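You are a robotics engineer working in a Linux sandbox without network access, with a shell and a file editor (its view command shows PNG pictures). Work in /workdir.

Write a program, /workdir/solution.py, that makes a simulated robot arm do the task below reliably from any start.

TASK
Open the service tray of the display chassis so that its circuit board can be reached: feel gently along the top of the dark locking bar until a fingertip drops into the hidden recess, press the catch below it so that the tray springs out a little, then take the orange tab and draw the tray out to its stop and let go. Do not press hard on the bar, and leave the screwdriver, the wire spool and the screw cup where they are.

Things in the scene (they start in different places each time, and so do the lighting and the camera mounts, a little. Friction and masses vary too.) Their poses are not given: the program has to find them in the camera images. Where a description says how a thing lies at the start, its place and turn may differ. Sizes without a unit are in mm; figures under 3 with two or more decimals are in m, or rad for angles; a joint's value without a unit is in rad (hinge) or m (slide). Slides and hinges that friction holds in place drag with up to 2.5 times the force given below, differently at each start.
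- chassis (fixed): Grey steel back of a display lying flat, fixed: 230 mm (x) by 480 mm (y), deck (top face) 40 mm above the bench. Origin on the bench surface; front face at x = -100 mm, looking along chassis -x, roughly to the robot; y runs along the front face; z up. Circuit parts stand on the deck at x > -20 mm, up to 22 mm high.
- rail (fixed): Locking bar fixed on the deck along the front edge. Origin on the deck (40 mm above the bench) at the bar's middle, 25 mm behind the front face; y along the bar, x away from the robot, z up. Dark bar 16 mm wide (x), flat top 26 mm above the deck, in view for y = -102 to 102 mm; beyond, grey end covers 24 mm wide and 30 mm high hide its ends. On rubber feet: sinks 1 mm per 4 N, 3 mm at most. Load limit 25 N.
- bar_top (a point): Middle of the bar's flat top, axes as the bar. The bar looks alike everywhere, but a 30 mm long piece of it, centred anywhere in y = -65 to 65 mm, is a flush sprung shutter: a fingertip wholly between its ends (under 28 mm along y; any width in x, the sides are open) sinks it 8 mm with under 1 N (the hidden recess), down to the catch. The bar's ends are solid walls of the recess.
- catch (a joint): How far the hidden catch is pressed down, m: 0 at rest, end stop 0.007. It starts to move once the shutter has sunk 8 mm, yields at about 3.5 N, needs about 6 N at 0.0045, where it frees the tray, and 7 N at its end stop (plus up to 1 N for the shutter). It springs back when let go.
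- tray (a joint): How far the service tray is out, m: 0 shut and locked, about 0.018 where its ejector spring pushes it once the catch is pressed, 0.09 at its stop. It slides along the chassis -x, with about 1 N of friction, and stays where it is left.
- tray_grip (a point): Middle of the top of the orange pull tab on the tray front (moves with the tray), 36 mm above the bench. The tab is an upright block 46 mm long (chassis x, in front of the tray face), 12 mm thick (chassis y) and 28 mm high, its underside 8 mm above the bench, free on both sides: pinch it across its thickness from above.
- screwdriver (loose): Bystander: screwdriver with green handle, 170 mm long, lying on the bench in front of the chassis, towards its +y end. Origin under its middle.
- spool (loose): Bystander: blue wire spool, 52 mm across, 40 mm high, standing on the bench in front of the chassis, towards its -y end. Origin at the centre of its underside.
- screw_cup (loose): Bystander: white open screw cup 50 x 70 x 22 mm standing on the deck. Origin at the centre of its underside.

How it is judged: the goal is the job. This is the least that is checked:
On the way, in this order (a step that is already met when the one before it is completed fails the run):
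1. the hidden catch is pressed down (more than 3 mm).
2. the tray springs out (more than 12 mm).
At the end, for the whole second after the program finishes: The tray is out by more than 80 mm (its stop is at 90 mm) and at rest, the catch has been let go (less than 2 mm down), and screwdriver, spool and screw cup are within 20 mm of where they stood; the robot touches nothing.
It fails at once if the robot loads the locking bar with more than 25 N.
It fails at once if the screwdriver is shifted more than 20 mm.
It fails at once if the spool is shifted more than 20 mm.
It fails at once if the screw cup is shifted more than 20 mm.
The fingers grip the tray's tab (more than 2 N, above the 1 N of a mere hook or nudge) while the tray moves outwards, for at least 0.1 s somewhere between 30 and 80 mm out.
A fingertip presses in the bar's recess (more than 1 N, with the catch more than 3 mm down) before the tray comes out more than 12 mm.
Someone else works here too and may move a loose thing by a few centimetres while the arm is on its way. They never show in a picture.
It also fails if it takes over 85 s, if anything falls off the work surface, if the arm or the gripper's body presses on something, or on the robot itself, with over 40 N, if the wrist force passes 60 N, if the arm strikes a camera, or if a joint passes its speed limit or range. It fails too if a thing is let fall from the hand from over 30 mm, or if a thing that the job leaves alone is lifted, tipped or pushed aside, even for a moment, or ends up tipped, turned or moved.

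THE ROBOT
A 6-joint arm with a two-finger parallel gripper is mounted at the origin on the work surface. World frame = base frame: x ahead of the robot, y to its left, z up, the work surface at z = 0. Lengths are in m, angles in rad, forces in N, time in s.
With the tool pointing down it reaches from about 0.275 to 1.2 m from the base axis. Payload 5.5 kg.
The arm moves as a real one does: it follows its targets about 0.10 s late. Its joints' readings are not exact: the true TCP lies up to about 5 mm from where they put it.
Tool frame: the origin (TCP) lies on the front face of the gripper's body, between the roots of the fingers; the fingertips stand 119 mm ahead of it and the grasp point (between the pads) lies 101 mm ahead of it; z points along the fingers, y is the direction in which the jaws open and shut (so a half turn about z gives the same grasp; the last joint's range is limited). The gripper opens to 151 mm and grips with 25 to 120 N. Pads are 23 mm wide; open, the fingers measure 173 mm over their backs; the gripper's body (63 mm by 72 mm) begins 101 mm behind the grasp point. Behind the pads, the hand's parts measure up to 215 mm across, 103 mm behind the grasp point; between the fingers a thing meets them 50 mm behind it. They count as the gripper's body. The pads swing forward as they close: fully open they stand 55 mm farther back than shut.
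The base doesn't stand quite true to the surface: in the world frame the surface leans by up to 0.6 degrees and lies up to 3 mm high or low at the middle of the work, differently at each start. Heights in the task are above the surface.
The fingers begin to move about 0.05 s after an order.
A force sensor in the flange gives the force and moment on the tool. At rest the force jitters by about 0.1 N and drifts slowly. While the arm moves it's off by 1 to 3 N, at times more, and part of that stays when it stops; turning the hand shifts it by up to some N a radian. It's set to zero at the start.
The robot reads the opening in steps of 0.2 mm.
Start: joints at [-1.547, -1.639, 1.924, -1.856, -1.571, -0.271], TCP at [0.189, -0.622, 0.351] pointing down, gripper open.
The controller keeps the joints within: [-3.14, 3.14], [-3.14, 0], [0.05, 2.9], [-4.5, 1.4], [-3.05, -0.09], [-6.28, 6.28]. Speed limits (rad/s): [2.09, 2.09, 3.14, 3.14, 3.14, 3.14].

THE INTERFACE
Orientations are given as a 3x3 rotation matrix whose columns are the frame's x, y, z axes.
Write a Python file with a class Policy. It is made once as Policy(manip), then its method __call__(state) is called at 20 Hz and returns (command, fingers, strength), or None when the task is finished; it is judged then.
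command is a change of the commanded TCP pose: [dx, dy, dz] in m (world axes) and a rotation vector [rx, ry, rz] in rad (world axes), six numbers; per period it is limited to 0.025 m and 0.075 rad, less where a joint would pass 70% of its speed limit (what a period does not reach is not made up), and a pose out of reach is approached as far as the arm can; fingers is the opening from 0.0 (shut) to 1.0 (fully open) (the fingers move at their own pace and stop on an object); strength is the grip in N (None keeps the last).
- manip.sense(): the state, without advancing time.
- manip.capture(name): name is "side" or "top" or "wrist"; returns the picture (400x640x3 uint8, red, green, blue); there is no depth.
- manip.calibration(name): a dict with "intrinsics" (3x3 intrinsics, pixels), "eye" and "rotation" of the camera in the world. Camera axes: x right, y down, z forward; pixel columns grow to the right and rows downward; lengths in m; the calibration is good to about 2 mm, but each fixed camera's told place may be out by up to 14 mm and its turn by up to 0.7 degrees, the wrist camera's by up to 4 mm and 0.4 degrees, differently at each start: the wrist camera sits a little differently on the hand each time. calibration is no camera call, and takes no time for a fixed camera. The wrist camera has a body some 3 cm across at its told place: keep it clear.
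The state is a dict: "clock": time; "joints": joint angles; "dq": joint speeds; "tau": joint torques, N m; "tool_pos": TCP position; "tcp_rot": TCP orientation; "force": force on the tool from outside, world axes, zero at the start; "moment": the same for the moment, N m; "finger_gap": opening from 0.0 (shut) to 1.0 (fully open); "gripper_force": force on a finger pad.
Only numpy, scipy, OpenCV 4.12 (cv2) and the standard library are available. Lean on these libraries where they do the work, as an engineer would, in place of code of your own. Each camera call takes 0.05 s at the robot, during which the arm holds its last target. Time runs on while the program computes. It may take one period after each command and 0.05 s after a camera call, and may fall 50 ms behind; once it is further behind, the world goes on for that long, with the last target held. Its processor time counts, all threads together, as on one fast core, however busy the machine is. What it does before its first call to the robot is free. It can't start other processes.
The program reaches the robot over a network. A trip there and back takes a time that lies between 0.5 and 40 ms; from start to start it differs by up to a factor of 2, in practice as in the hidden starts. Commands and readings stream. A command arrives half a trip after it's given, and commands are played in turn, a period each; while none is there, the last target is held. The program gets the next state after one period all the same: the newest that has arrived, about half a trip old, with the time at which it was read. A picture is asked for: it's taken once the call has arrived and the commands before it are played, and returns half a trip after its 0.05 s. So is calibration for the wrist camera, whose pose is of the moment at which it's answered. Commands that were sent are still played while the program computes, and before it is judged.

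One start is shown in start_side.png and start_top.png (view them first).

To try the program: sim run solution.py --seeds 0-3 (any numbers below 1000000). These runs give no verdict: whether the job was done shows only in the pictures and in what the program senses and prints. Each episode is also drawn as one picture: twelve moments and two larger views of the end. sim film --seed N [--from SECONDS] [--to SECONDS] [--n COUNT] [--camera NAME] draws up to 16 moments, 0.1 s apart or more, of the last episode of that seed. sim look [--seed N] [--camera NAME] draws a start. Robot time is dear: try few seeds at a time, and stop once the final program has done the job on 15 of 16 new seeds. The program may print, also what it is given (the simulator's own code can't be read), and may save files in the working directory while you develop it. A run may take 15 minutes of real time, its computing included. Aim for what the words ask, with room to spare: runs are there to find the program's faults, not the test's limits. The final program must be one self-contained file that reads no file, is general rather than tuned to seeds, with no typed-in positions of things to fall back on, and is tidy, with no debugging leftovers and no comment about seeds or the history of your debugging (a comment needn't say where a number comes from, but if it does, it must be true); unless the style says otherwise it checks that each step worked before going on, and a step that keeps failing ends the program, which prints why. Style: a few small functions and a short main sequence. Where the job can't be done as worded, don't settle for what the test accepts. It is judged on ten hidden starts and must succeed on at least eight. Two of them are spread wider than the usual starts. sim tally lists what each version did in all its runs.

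View /workdir/start_side.png

View /workdir/start_top.png

```bash
cd /workdir; ls -la; sim --help; sim run --help; sim look --help; sim film --help; nproc
```

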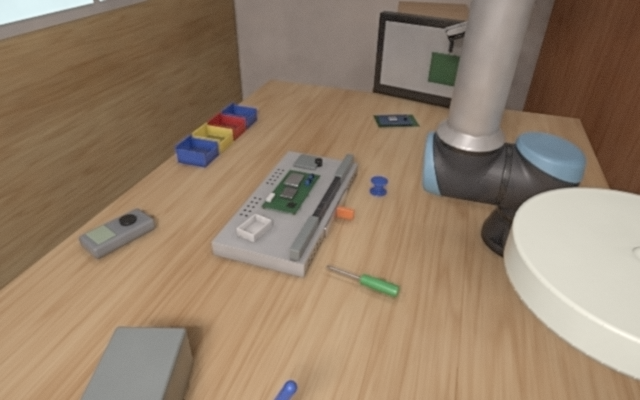

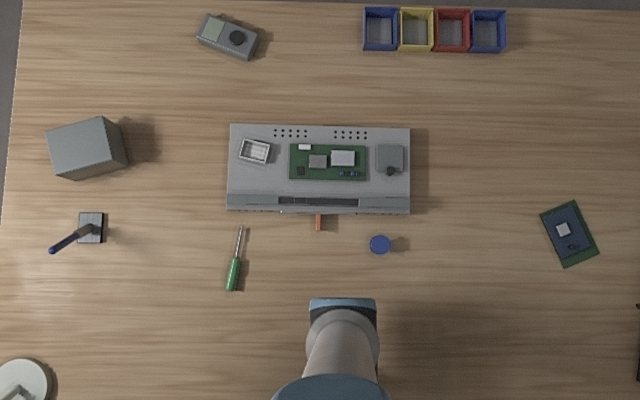

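```text
total 628
drwxr-xr-x  3 agent agent   4096 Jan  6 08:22 .
drwxr-xr-x 23 root  root    4096 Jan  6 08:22 ..
drwxr-xr-x  2 agent agent   4096 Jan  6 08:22 pics
-rw-r--r--  1 agent agent 303342 Jan  1  1970 start_side.png
-rw-r--r--  1 agent agent 320376 Jan  1  1970 start_top.png
usage: sim [-h] {run,look,film,tally} ...

positional arguments:
  {run,look,film,tally}

options:
  -h, --help            show this help message and exit
usage: sim run [-h] [--seeds SEEDS] [--film] program

positional arguments:
  program

options:
  -h, --help     show this help message and exit
  --seeds SEEDS
  --film
usage: sim look [-h] [--seed SEED] [--camera CAMERA]

options:
  -h, --help       show this help message and exit
  --seed SEED
  --camera CAMERA
usage: sim film [-h] [--seed SEED] [--from START] [--to STOP] [--n N]
                [--camera CAMERA]

options:
  -h, --help       show this help message and exit
  --seed SEED
  --from START
  --to STOP
  --n N
  --camera CAMERA
4
```

```bash
cd /workdir; for s in 1 2 3 4 5 6; do sim look --seed $s --camera top; done; sim look --seed 1 --camera wrist; ls pics; python3 -c "import cv2,scipy;print(cv2.__version__,scipy.__version__)"
```

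```text
picture: /workdir/pics/look_1.png
picture: /workdir/pics/look_2.png
picture: /workdir/pics/look_3.png
picture: /workdir/pics/look_4.png
picture: /workdir/pics/look_5.png
picture: /workdir/pics/look_6.png
picture: /workdir/pics/look_7.png
look_1.png
look_2.png
look_3.png
look_4.png
look_5.png
look_6.png
look_7.png
4.12.0 1.16.1
```

```bash
cd /workdir; python3 -c "
import cv2,numpy as np
I=[cv2.imread(f'pics/look_{i}.png') for i in range(1,8)]
print([i.shape for i in I])
cv2.imwrite('m.png',np.vstack([np.hstack(I[0:2]),np.hstack(I[2:4]),np.hstack(I[4:6])]))"
```

View /workdir/m.png

View /workdir/pics/look_7.png

```text
[(400, 640, 3), (400, 640, 3), (400, 640, 3), (400, 640, 3), (400, 640, 3), (400, 640, 3), (400, 640, 3)]
```

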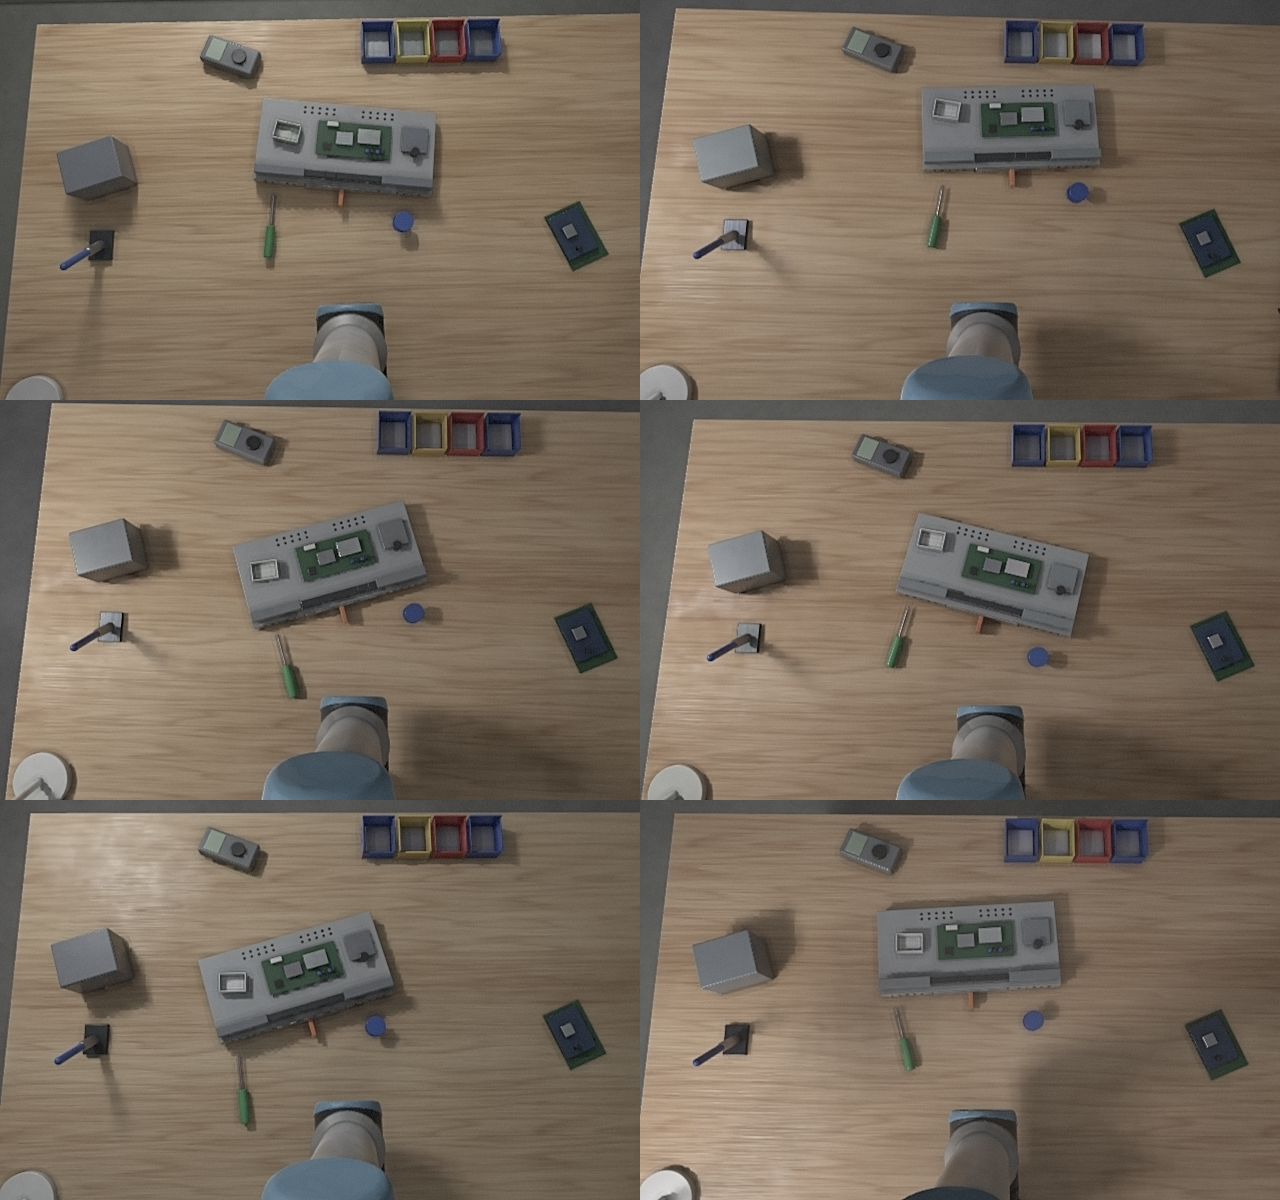

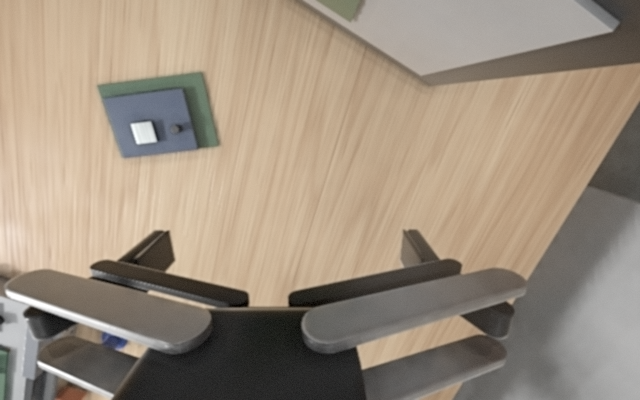

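```bash
cd /workdir; mkdir -p dev; cat > dev/p0.py <<'E'
import numpy as np, cv2, pickle
np.set_printoptions(precision=4,suppress=True)
class Policy:
    def __init__(s,m):
        s.m=m
        st=m.sense(); print(st)
        d={}
        for n in('top','side','wrist'):
            c=m.calibration(n); print(n,c); d[n]=(m.capture(n),c)
        R=np.array(st['tcp_rot']); print(R.T@(c['eye']-st['tool_pos']), R.T@c['rotation'])
        pickle.dump(d,open('/workdir/dev/d0.pkl','wb'))
    def __call__(s,st): return None
E
sim run dev/p0.py --seeds 1; ls dev
```

```text
seed 1: ran (1.53 s)
  peaks (forces smoothed over 0.04 s; joint_speed as a share of its limit): {'wrist_N': 0.04, 'joint_speed': 0.0}
  printed:
    {'clock': 0.0, 'joints': array([-1.547 , -1.6387,  1.9242, -1.8563, -1.5708, -0.271 ]), 'dq': array([-0.0007,  0.0008, -0.0032,  0.0002,  0.0039,  0.0026]), 'tau': array([  0.3574, -39.8409, -47.2855,  -4.5479,   0.0272,   0.006 ]), 'tool_pos': array([ 0.1889, -0.622 ,  0.3507]), 'tcp_rot': array([[ 0.2905, -0.9569, -0.    ],
           [-0.9569, -0.2905, -0.    ],
           [ 0.    ,  0.    , -1.    ]]), 'force': array([0., 0., 0.]), 'moment': array([0.0069, 0.0046, 0.0026]), 'gripper_force': 0.0, 'finger_gap': 1.0003050397877986}
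    top {'intrinsics': array([[449.6922,   0.    , 330.2527],
           [  0.    , 449.6922, 195.9149],
           [  0.    ,   0.    ,   1.    ]]), 'eye': array([0.3306, 0.054 , 1.2142]), 'rotation': array([[-0.0197, -0.9865,  0.1628],
           [-0.9998,  0.0209,  0.0054],
           [-0.0087, -0.1627, -0.9866]])}
    side {'intrinsics': array([[434.175 ,   0.    , 319.2753],
           [  0.    , 434.175 , 192.6914],
           [  0.    ,   0.    ,   1.    ]]), 'eye': array([0.239, 0.979, 0.682]), 'rotation': array([[-0.9573, -0.1488,  0.2479],
           [-0.289 ,  0.5143, -0.8074],
           [-0.0074, -0.8446, -0.5353]])}
    wrist {'intrinsics': array([[284.8247,   0.    , 319.2823],
           [  0.    , 284.8247, 197.5413],
           [  0.    ,   0.    ,   1.    ]]), 'eye': array([ 0.1968, -0.714 ,  0.456 ]), 'rotation': array([[-0.9568, -0.2734, -0.0985],
           [-0.2906,  0.9007,  0.323 ],
           [ 0.0004,  0.3377, -0.9413]])}
    [ 0.0904  0.0191 -0.1053] [[ 0.0001 -0.9413 -0.3377]
     [ 1.     -0.0001  0.0004]
     [-0.0004 -0.3377  0.9413]]
1 run
d0.pkl
p0.py
```

```bash
cd /workdir; cat > dev/a.py <<'E'
import cv2,numpy as np
rows=[]
for i in range(1,7):
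    im=cv2.imread(f'pics/look_{i}.png')[60:300,170:490]
    h=cv2.cvtColor(cv2.GaussianBlur(im,(0,0),0.8),cv2.COLOR_BGR2HSV)
    rows.append(np.hstack([im,cv2.cvtColor(np.clip(h[...,1].astype(int)*1.5,0,255).astype('u1'),8),cv2.cvtColor(np.clip(h[...,0].astype(int)*8,0,255).astype('u1'),8)]))
cv2.imwrite('m.png',np.hstack([np.vstack(rows[:3]),np.vstack(rows[3:])]))
E
python3 dev/a.py
```

View /workdir/m.png

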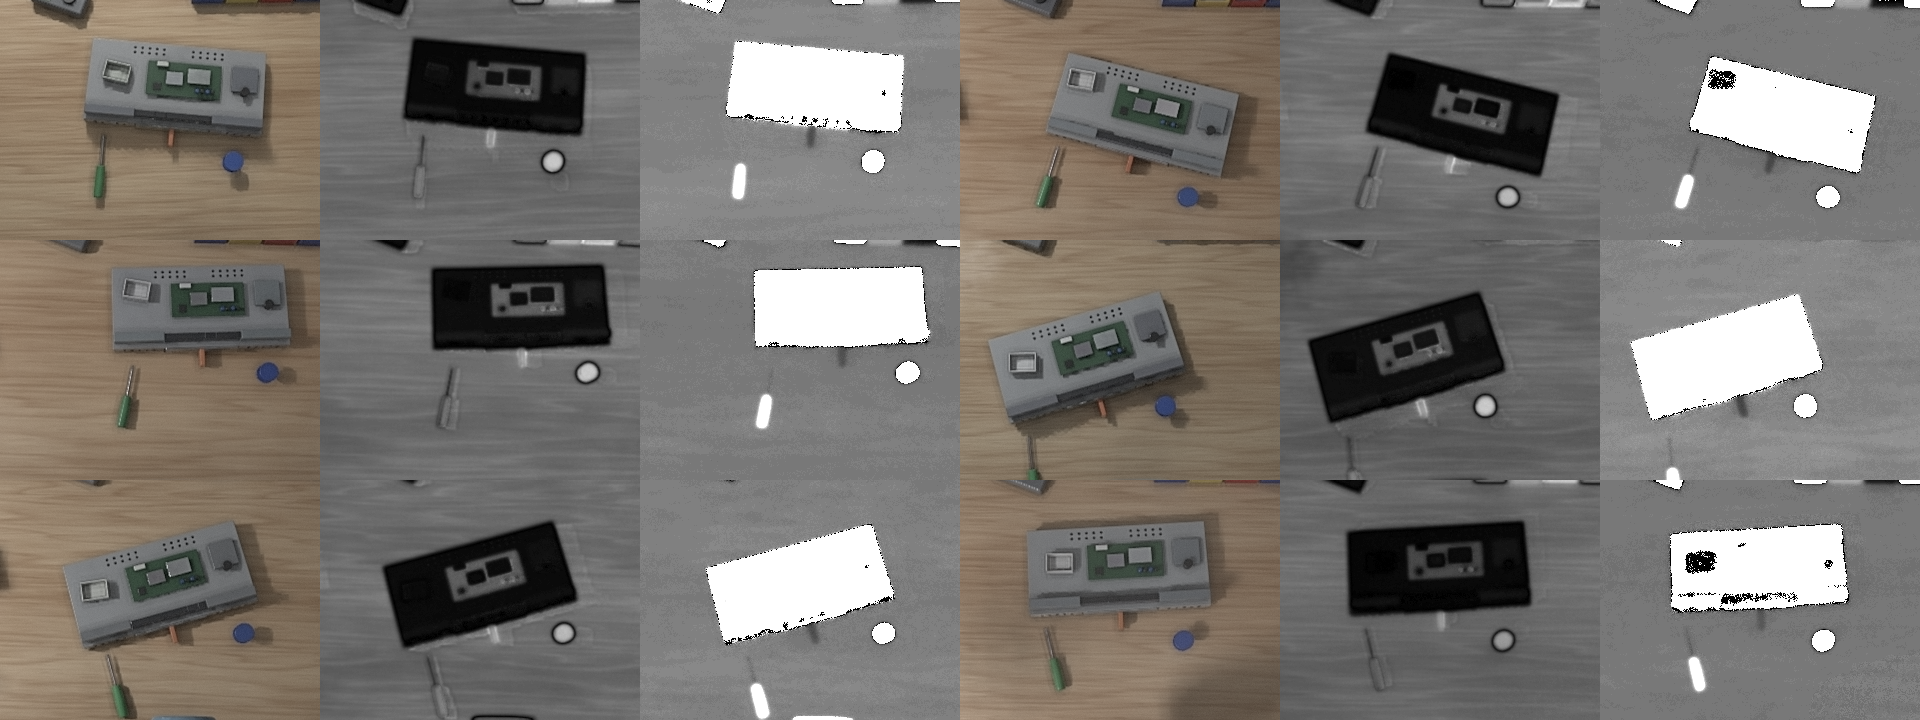

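```bash
cd /workdir; cat > dev/p1.py <<'E'
import numpy as np, cv2, pickle, time
from scipy.spatial.transform import Rotation as Rot
np.set_printoptions(precision=4,suppress=True)
def onplane(c,px,z):
    r=np.c_[px,np.ones(len(px))]@np.linalg.inv(c['intrinsics']).T@np.array(c['rotation']).T
    return c['eye']+r*((z-c['eye'][2])/r[:,2:])
def coarse(im,c):
    h=cv2.cvtColor(cv2.GaussianBlur(im,(0,0),0.8),cv2.COLOR_RGB2HSV)
    m=cv2.morphologyEx((h[...,1]<45).astype('u1'),cv2.MORPH_OPEN,np.ones((3,3)))
    best=None
    for k in cv2.findContours(m,cv2.RETR_LIST,cv2.CHAIN_APPROX_NONE)[0]:
        p=onplane(c,k[:,0].astype(float),.04)[:,:2]
        ce,(w,l),a=cv2.minAreaRect(p.astype('f4'))
        if w>l: w,l,a=l,w,a+90
        e=abs(w-.23)+abs(l-.48)
        if best is None or e<best[0]: best=(e,np.array(ce),np.radians(a),w,l)
    print(best)
    _,ce,a,_,_=best
    x=np.array([np.cos(a),np.sin(a)])
    if x@ce<0:x=-x
    return ce-x*(.115-.025),np.arctan2(x[1],x[0])
class Policy:
    def __init__(s,m):
        s.m=m; s.f=1.; s.g=s.main()
    def __call__(s,st):
        s.st=st
        c=next(s.g,None)
        return None if c is None else (c,s.f,25)
    def move(s,p,R,v=.3):
        d=np.r_[p-s.st['tool_pos'],Rot.from_matrix(R@np.array(s.st['tcp_rot']).T).as_rotvec()]
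        n=int(max(np.linalg.norm(d[:3])/v,np.linalg.norm(d[3:])/.7,.4)*20*1.57)
        for w in np.diff(.5-.5*np.cos(np.linspace(0,np.pi,n+1))): yield d*w
        for i in range(10): yield np.zeros(6)
        print(s.st['clock'],'err',s.st['tool_pos']-p,s.st['force'],s.st['finger_gap'],s.st['gripper_force'])
    def main(s):
        m=s.m; D={}
        D['top']=(m.capture('top'),m.calibration('top'))
        b,yaw=coarse(*D['top']); D['coarse']=(b,yaw)
        x=np.array([np.cos(yaw),np.sin(yaw),0]); z=np.array([0,0,-1.]); R=np.c_[x,np.cross(z,x),z]
        s.f=0
        for i,(dx,h) in enumerate([(-.06,.16),(-.07,.06),(0,.03)]):
            yield from s.move(np.r_[b,.066+.119+h]+dx*x,R)
            D[i]=(m.capture('wrist'),m.calibration('wrist'),s.st)
        pickle.dump(D,open('/workdir/dev/w_%d.pkl'%(b[0]*1e4),'wb'))
E
sim run dev/p1.py --seeds 1-3; cat > dev/a.py <<'E'
import cv2,numpy as np,pickle,glob
rows=[]
for f in sorted(glob.glob('dev/w_*.pkl')):
    D=pickle.load(open(f,'rb'))
    rows.append(np.hstack([D[i][0][...,::-1] for i in range(3)]))
cv2.imwrite('m.png',np.vstack(rows))
E
python3 dev/a.py
```

View /workdir/m.png

```text
seed 1: ran (8.14 s)
  peaks (forces smoothed over 0.04 s; joint_speed as a share of its limit): {'wrist_N': 2.1, 'joint_speed': 0.31}
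  printed:
    (0.009118759036064156, array([0.6599, 0.0172]), np.float64(3.0242995823316514), 0.2365456372499466, 0.48257312178611755)
    4.3583 err [ 0.  0. -0.] [ 1.0807  3.5548 -0.0552] 0.0 0.0
    5.55 err [ 0. -0. -0.] [1.117  3.614  0.4395] 0.0 0.0
    6.7417 err [ 0.  0. -0.] [1.0481 3.4947 0.1871] 0.0 0.0
seed 2: ran (7.9 s)
  peaks (forces smoothed over 0.04 s; joint_speed as a share of its limit): {'wrist_N': 2.08, 'joint_speed': 0.28}
  printed:
    (0.023799442648887642, array([ 0.7397, -0.0693]), np.float64(0.04347319612429049), 0.24280767142772675, 0.4909917712211609)
    4.0667 err [-0.  0. -0.] [-0.2278  0.8415  0.1074] -0.0 0.0
    5.275 err [ 0. -0. -0.] [-0.3093  1.0398  0.3102] -0.0 0.0
    6.4833 err [-0.  0. -0.] [-0.2765  1.0387  0.1278] 0.0 0.0
seed 3: ran (7.94 s)
  peaks (forces smoothed over 0.04 s; joint_speed as a share of its limit): {'wrist_N': 2.14, 'joint_speed': 0.31}
  printed:
    (0.017999538183212288, array([0.6017, 0.0612]), np.float64(0.29500581079912946), 0.24129414558410645, 0.48670539259910583)
    4.1583 err [0. 0. 0.] [-1.6666 -0.5327 -0.316 ] 0.0 0.0
    5.35 err [-0. -0. -0.] [-0.9242  0.0896 -0.5832] 0.0 0.0
    6.5417 err [0. 0. 0.] [-1.5716 -0.1483 -0.0195] -0.0 0.0
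seed 1 drawn, picture: /workdir/pics/film_4_1.png
seed 2 drawn, picture: /workdir/pics/film_4_2.png
seed 3 drawn, picture: /workdir/pics/film_4_3.png
3 run
```

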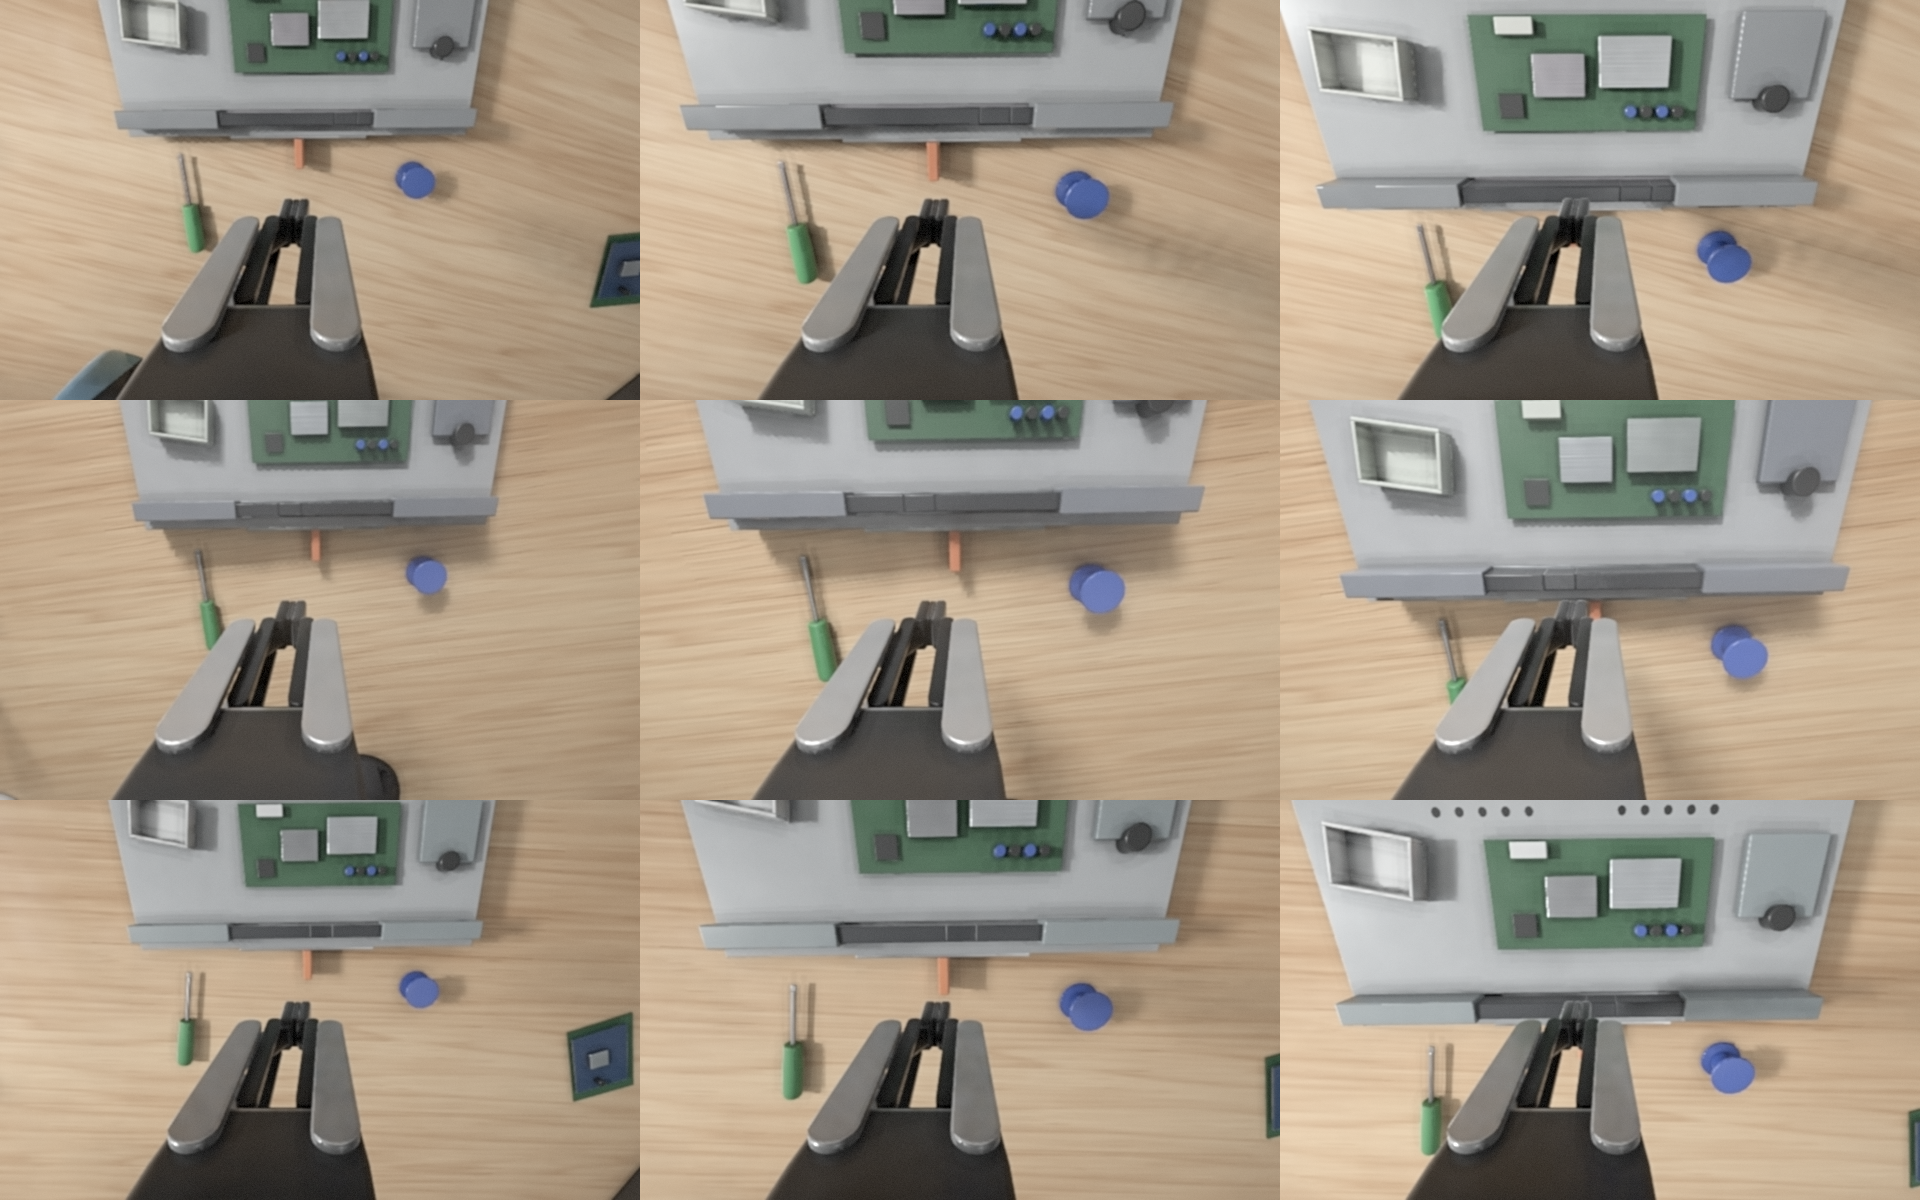

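```bash
cd /workdir; cat > dev/a.py <<'E'
import cv2,numpy as np,pickle,glob
rows=[];tips=[]
for f in sorted(glob.glob('dev/w_*.pkl')):
    D=pickle.load(open(f,'rb'))
    b,yaw=D['coarse']; x=np.array([np.cos(yaw),np.sin(yaw),0]); y=np.array([-x[1],x[0],0])
    im,c,st=D[1]
    U,V=np.meshgrid(np.arange(270,-270,-.4)/1e3,np.arange(50,-100,-.4)/1e3)
    P=np.r_[b,.066]+U[...,None]*y+V[...,None]*x
    q=(P-c['eye'])@c['rotation']@c['intrinsics'].T; q=(q[...,:2]/q[...,2:]).astype('f4')
    r=cv2.remap(im,q,None,cv2.INTER_CUBIC)
    p=st['tool_pos']+st['tcp_rot']@np.array([.0115,0,.119]); q=c['intrinsics']@c['rotation'].T@(p-c['eye']); q=q[:2]/q[2]
    print(q, st['tcp_rot'].T@(c['eye']-st['tool_pos']))
    t=cv2.resize(im[185:260,255:330],None,fx=5,fy=5,interpolation=cv2.INTER_CUBIC)
    cv2.circle(t,tuple(((q-[255,185]+.5)*5).astype(int)),3,(255,0,0),-1)
    rows.append(np.hstack([r,t])[...,::-1])
cv2.imwrite('m.png',np.vstack(rows))
E
python3 dev/a.py
```

View /workdir/m.png

```text
[296.27792199 195.75613216] [ 0.09038533  0.01909856 -0.10532179]
[296.28002783 195.75454002] [ 0.09038389  0.01909773 -0.1053219 ]
[296.26902898 195.75441233] [ 0.09038494  0.01910672 -0.10532271]
```

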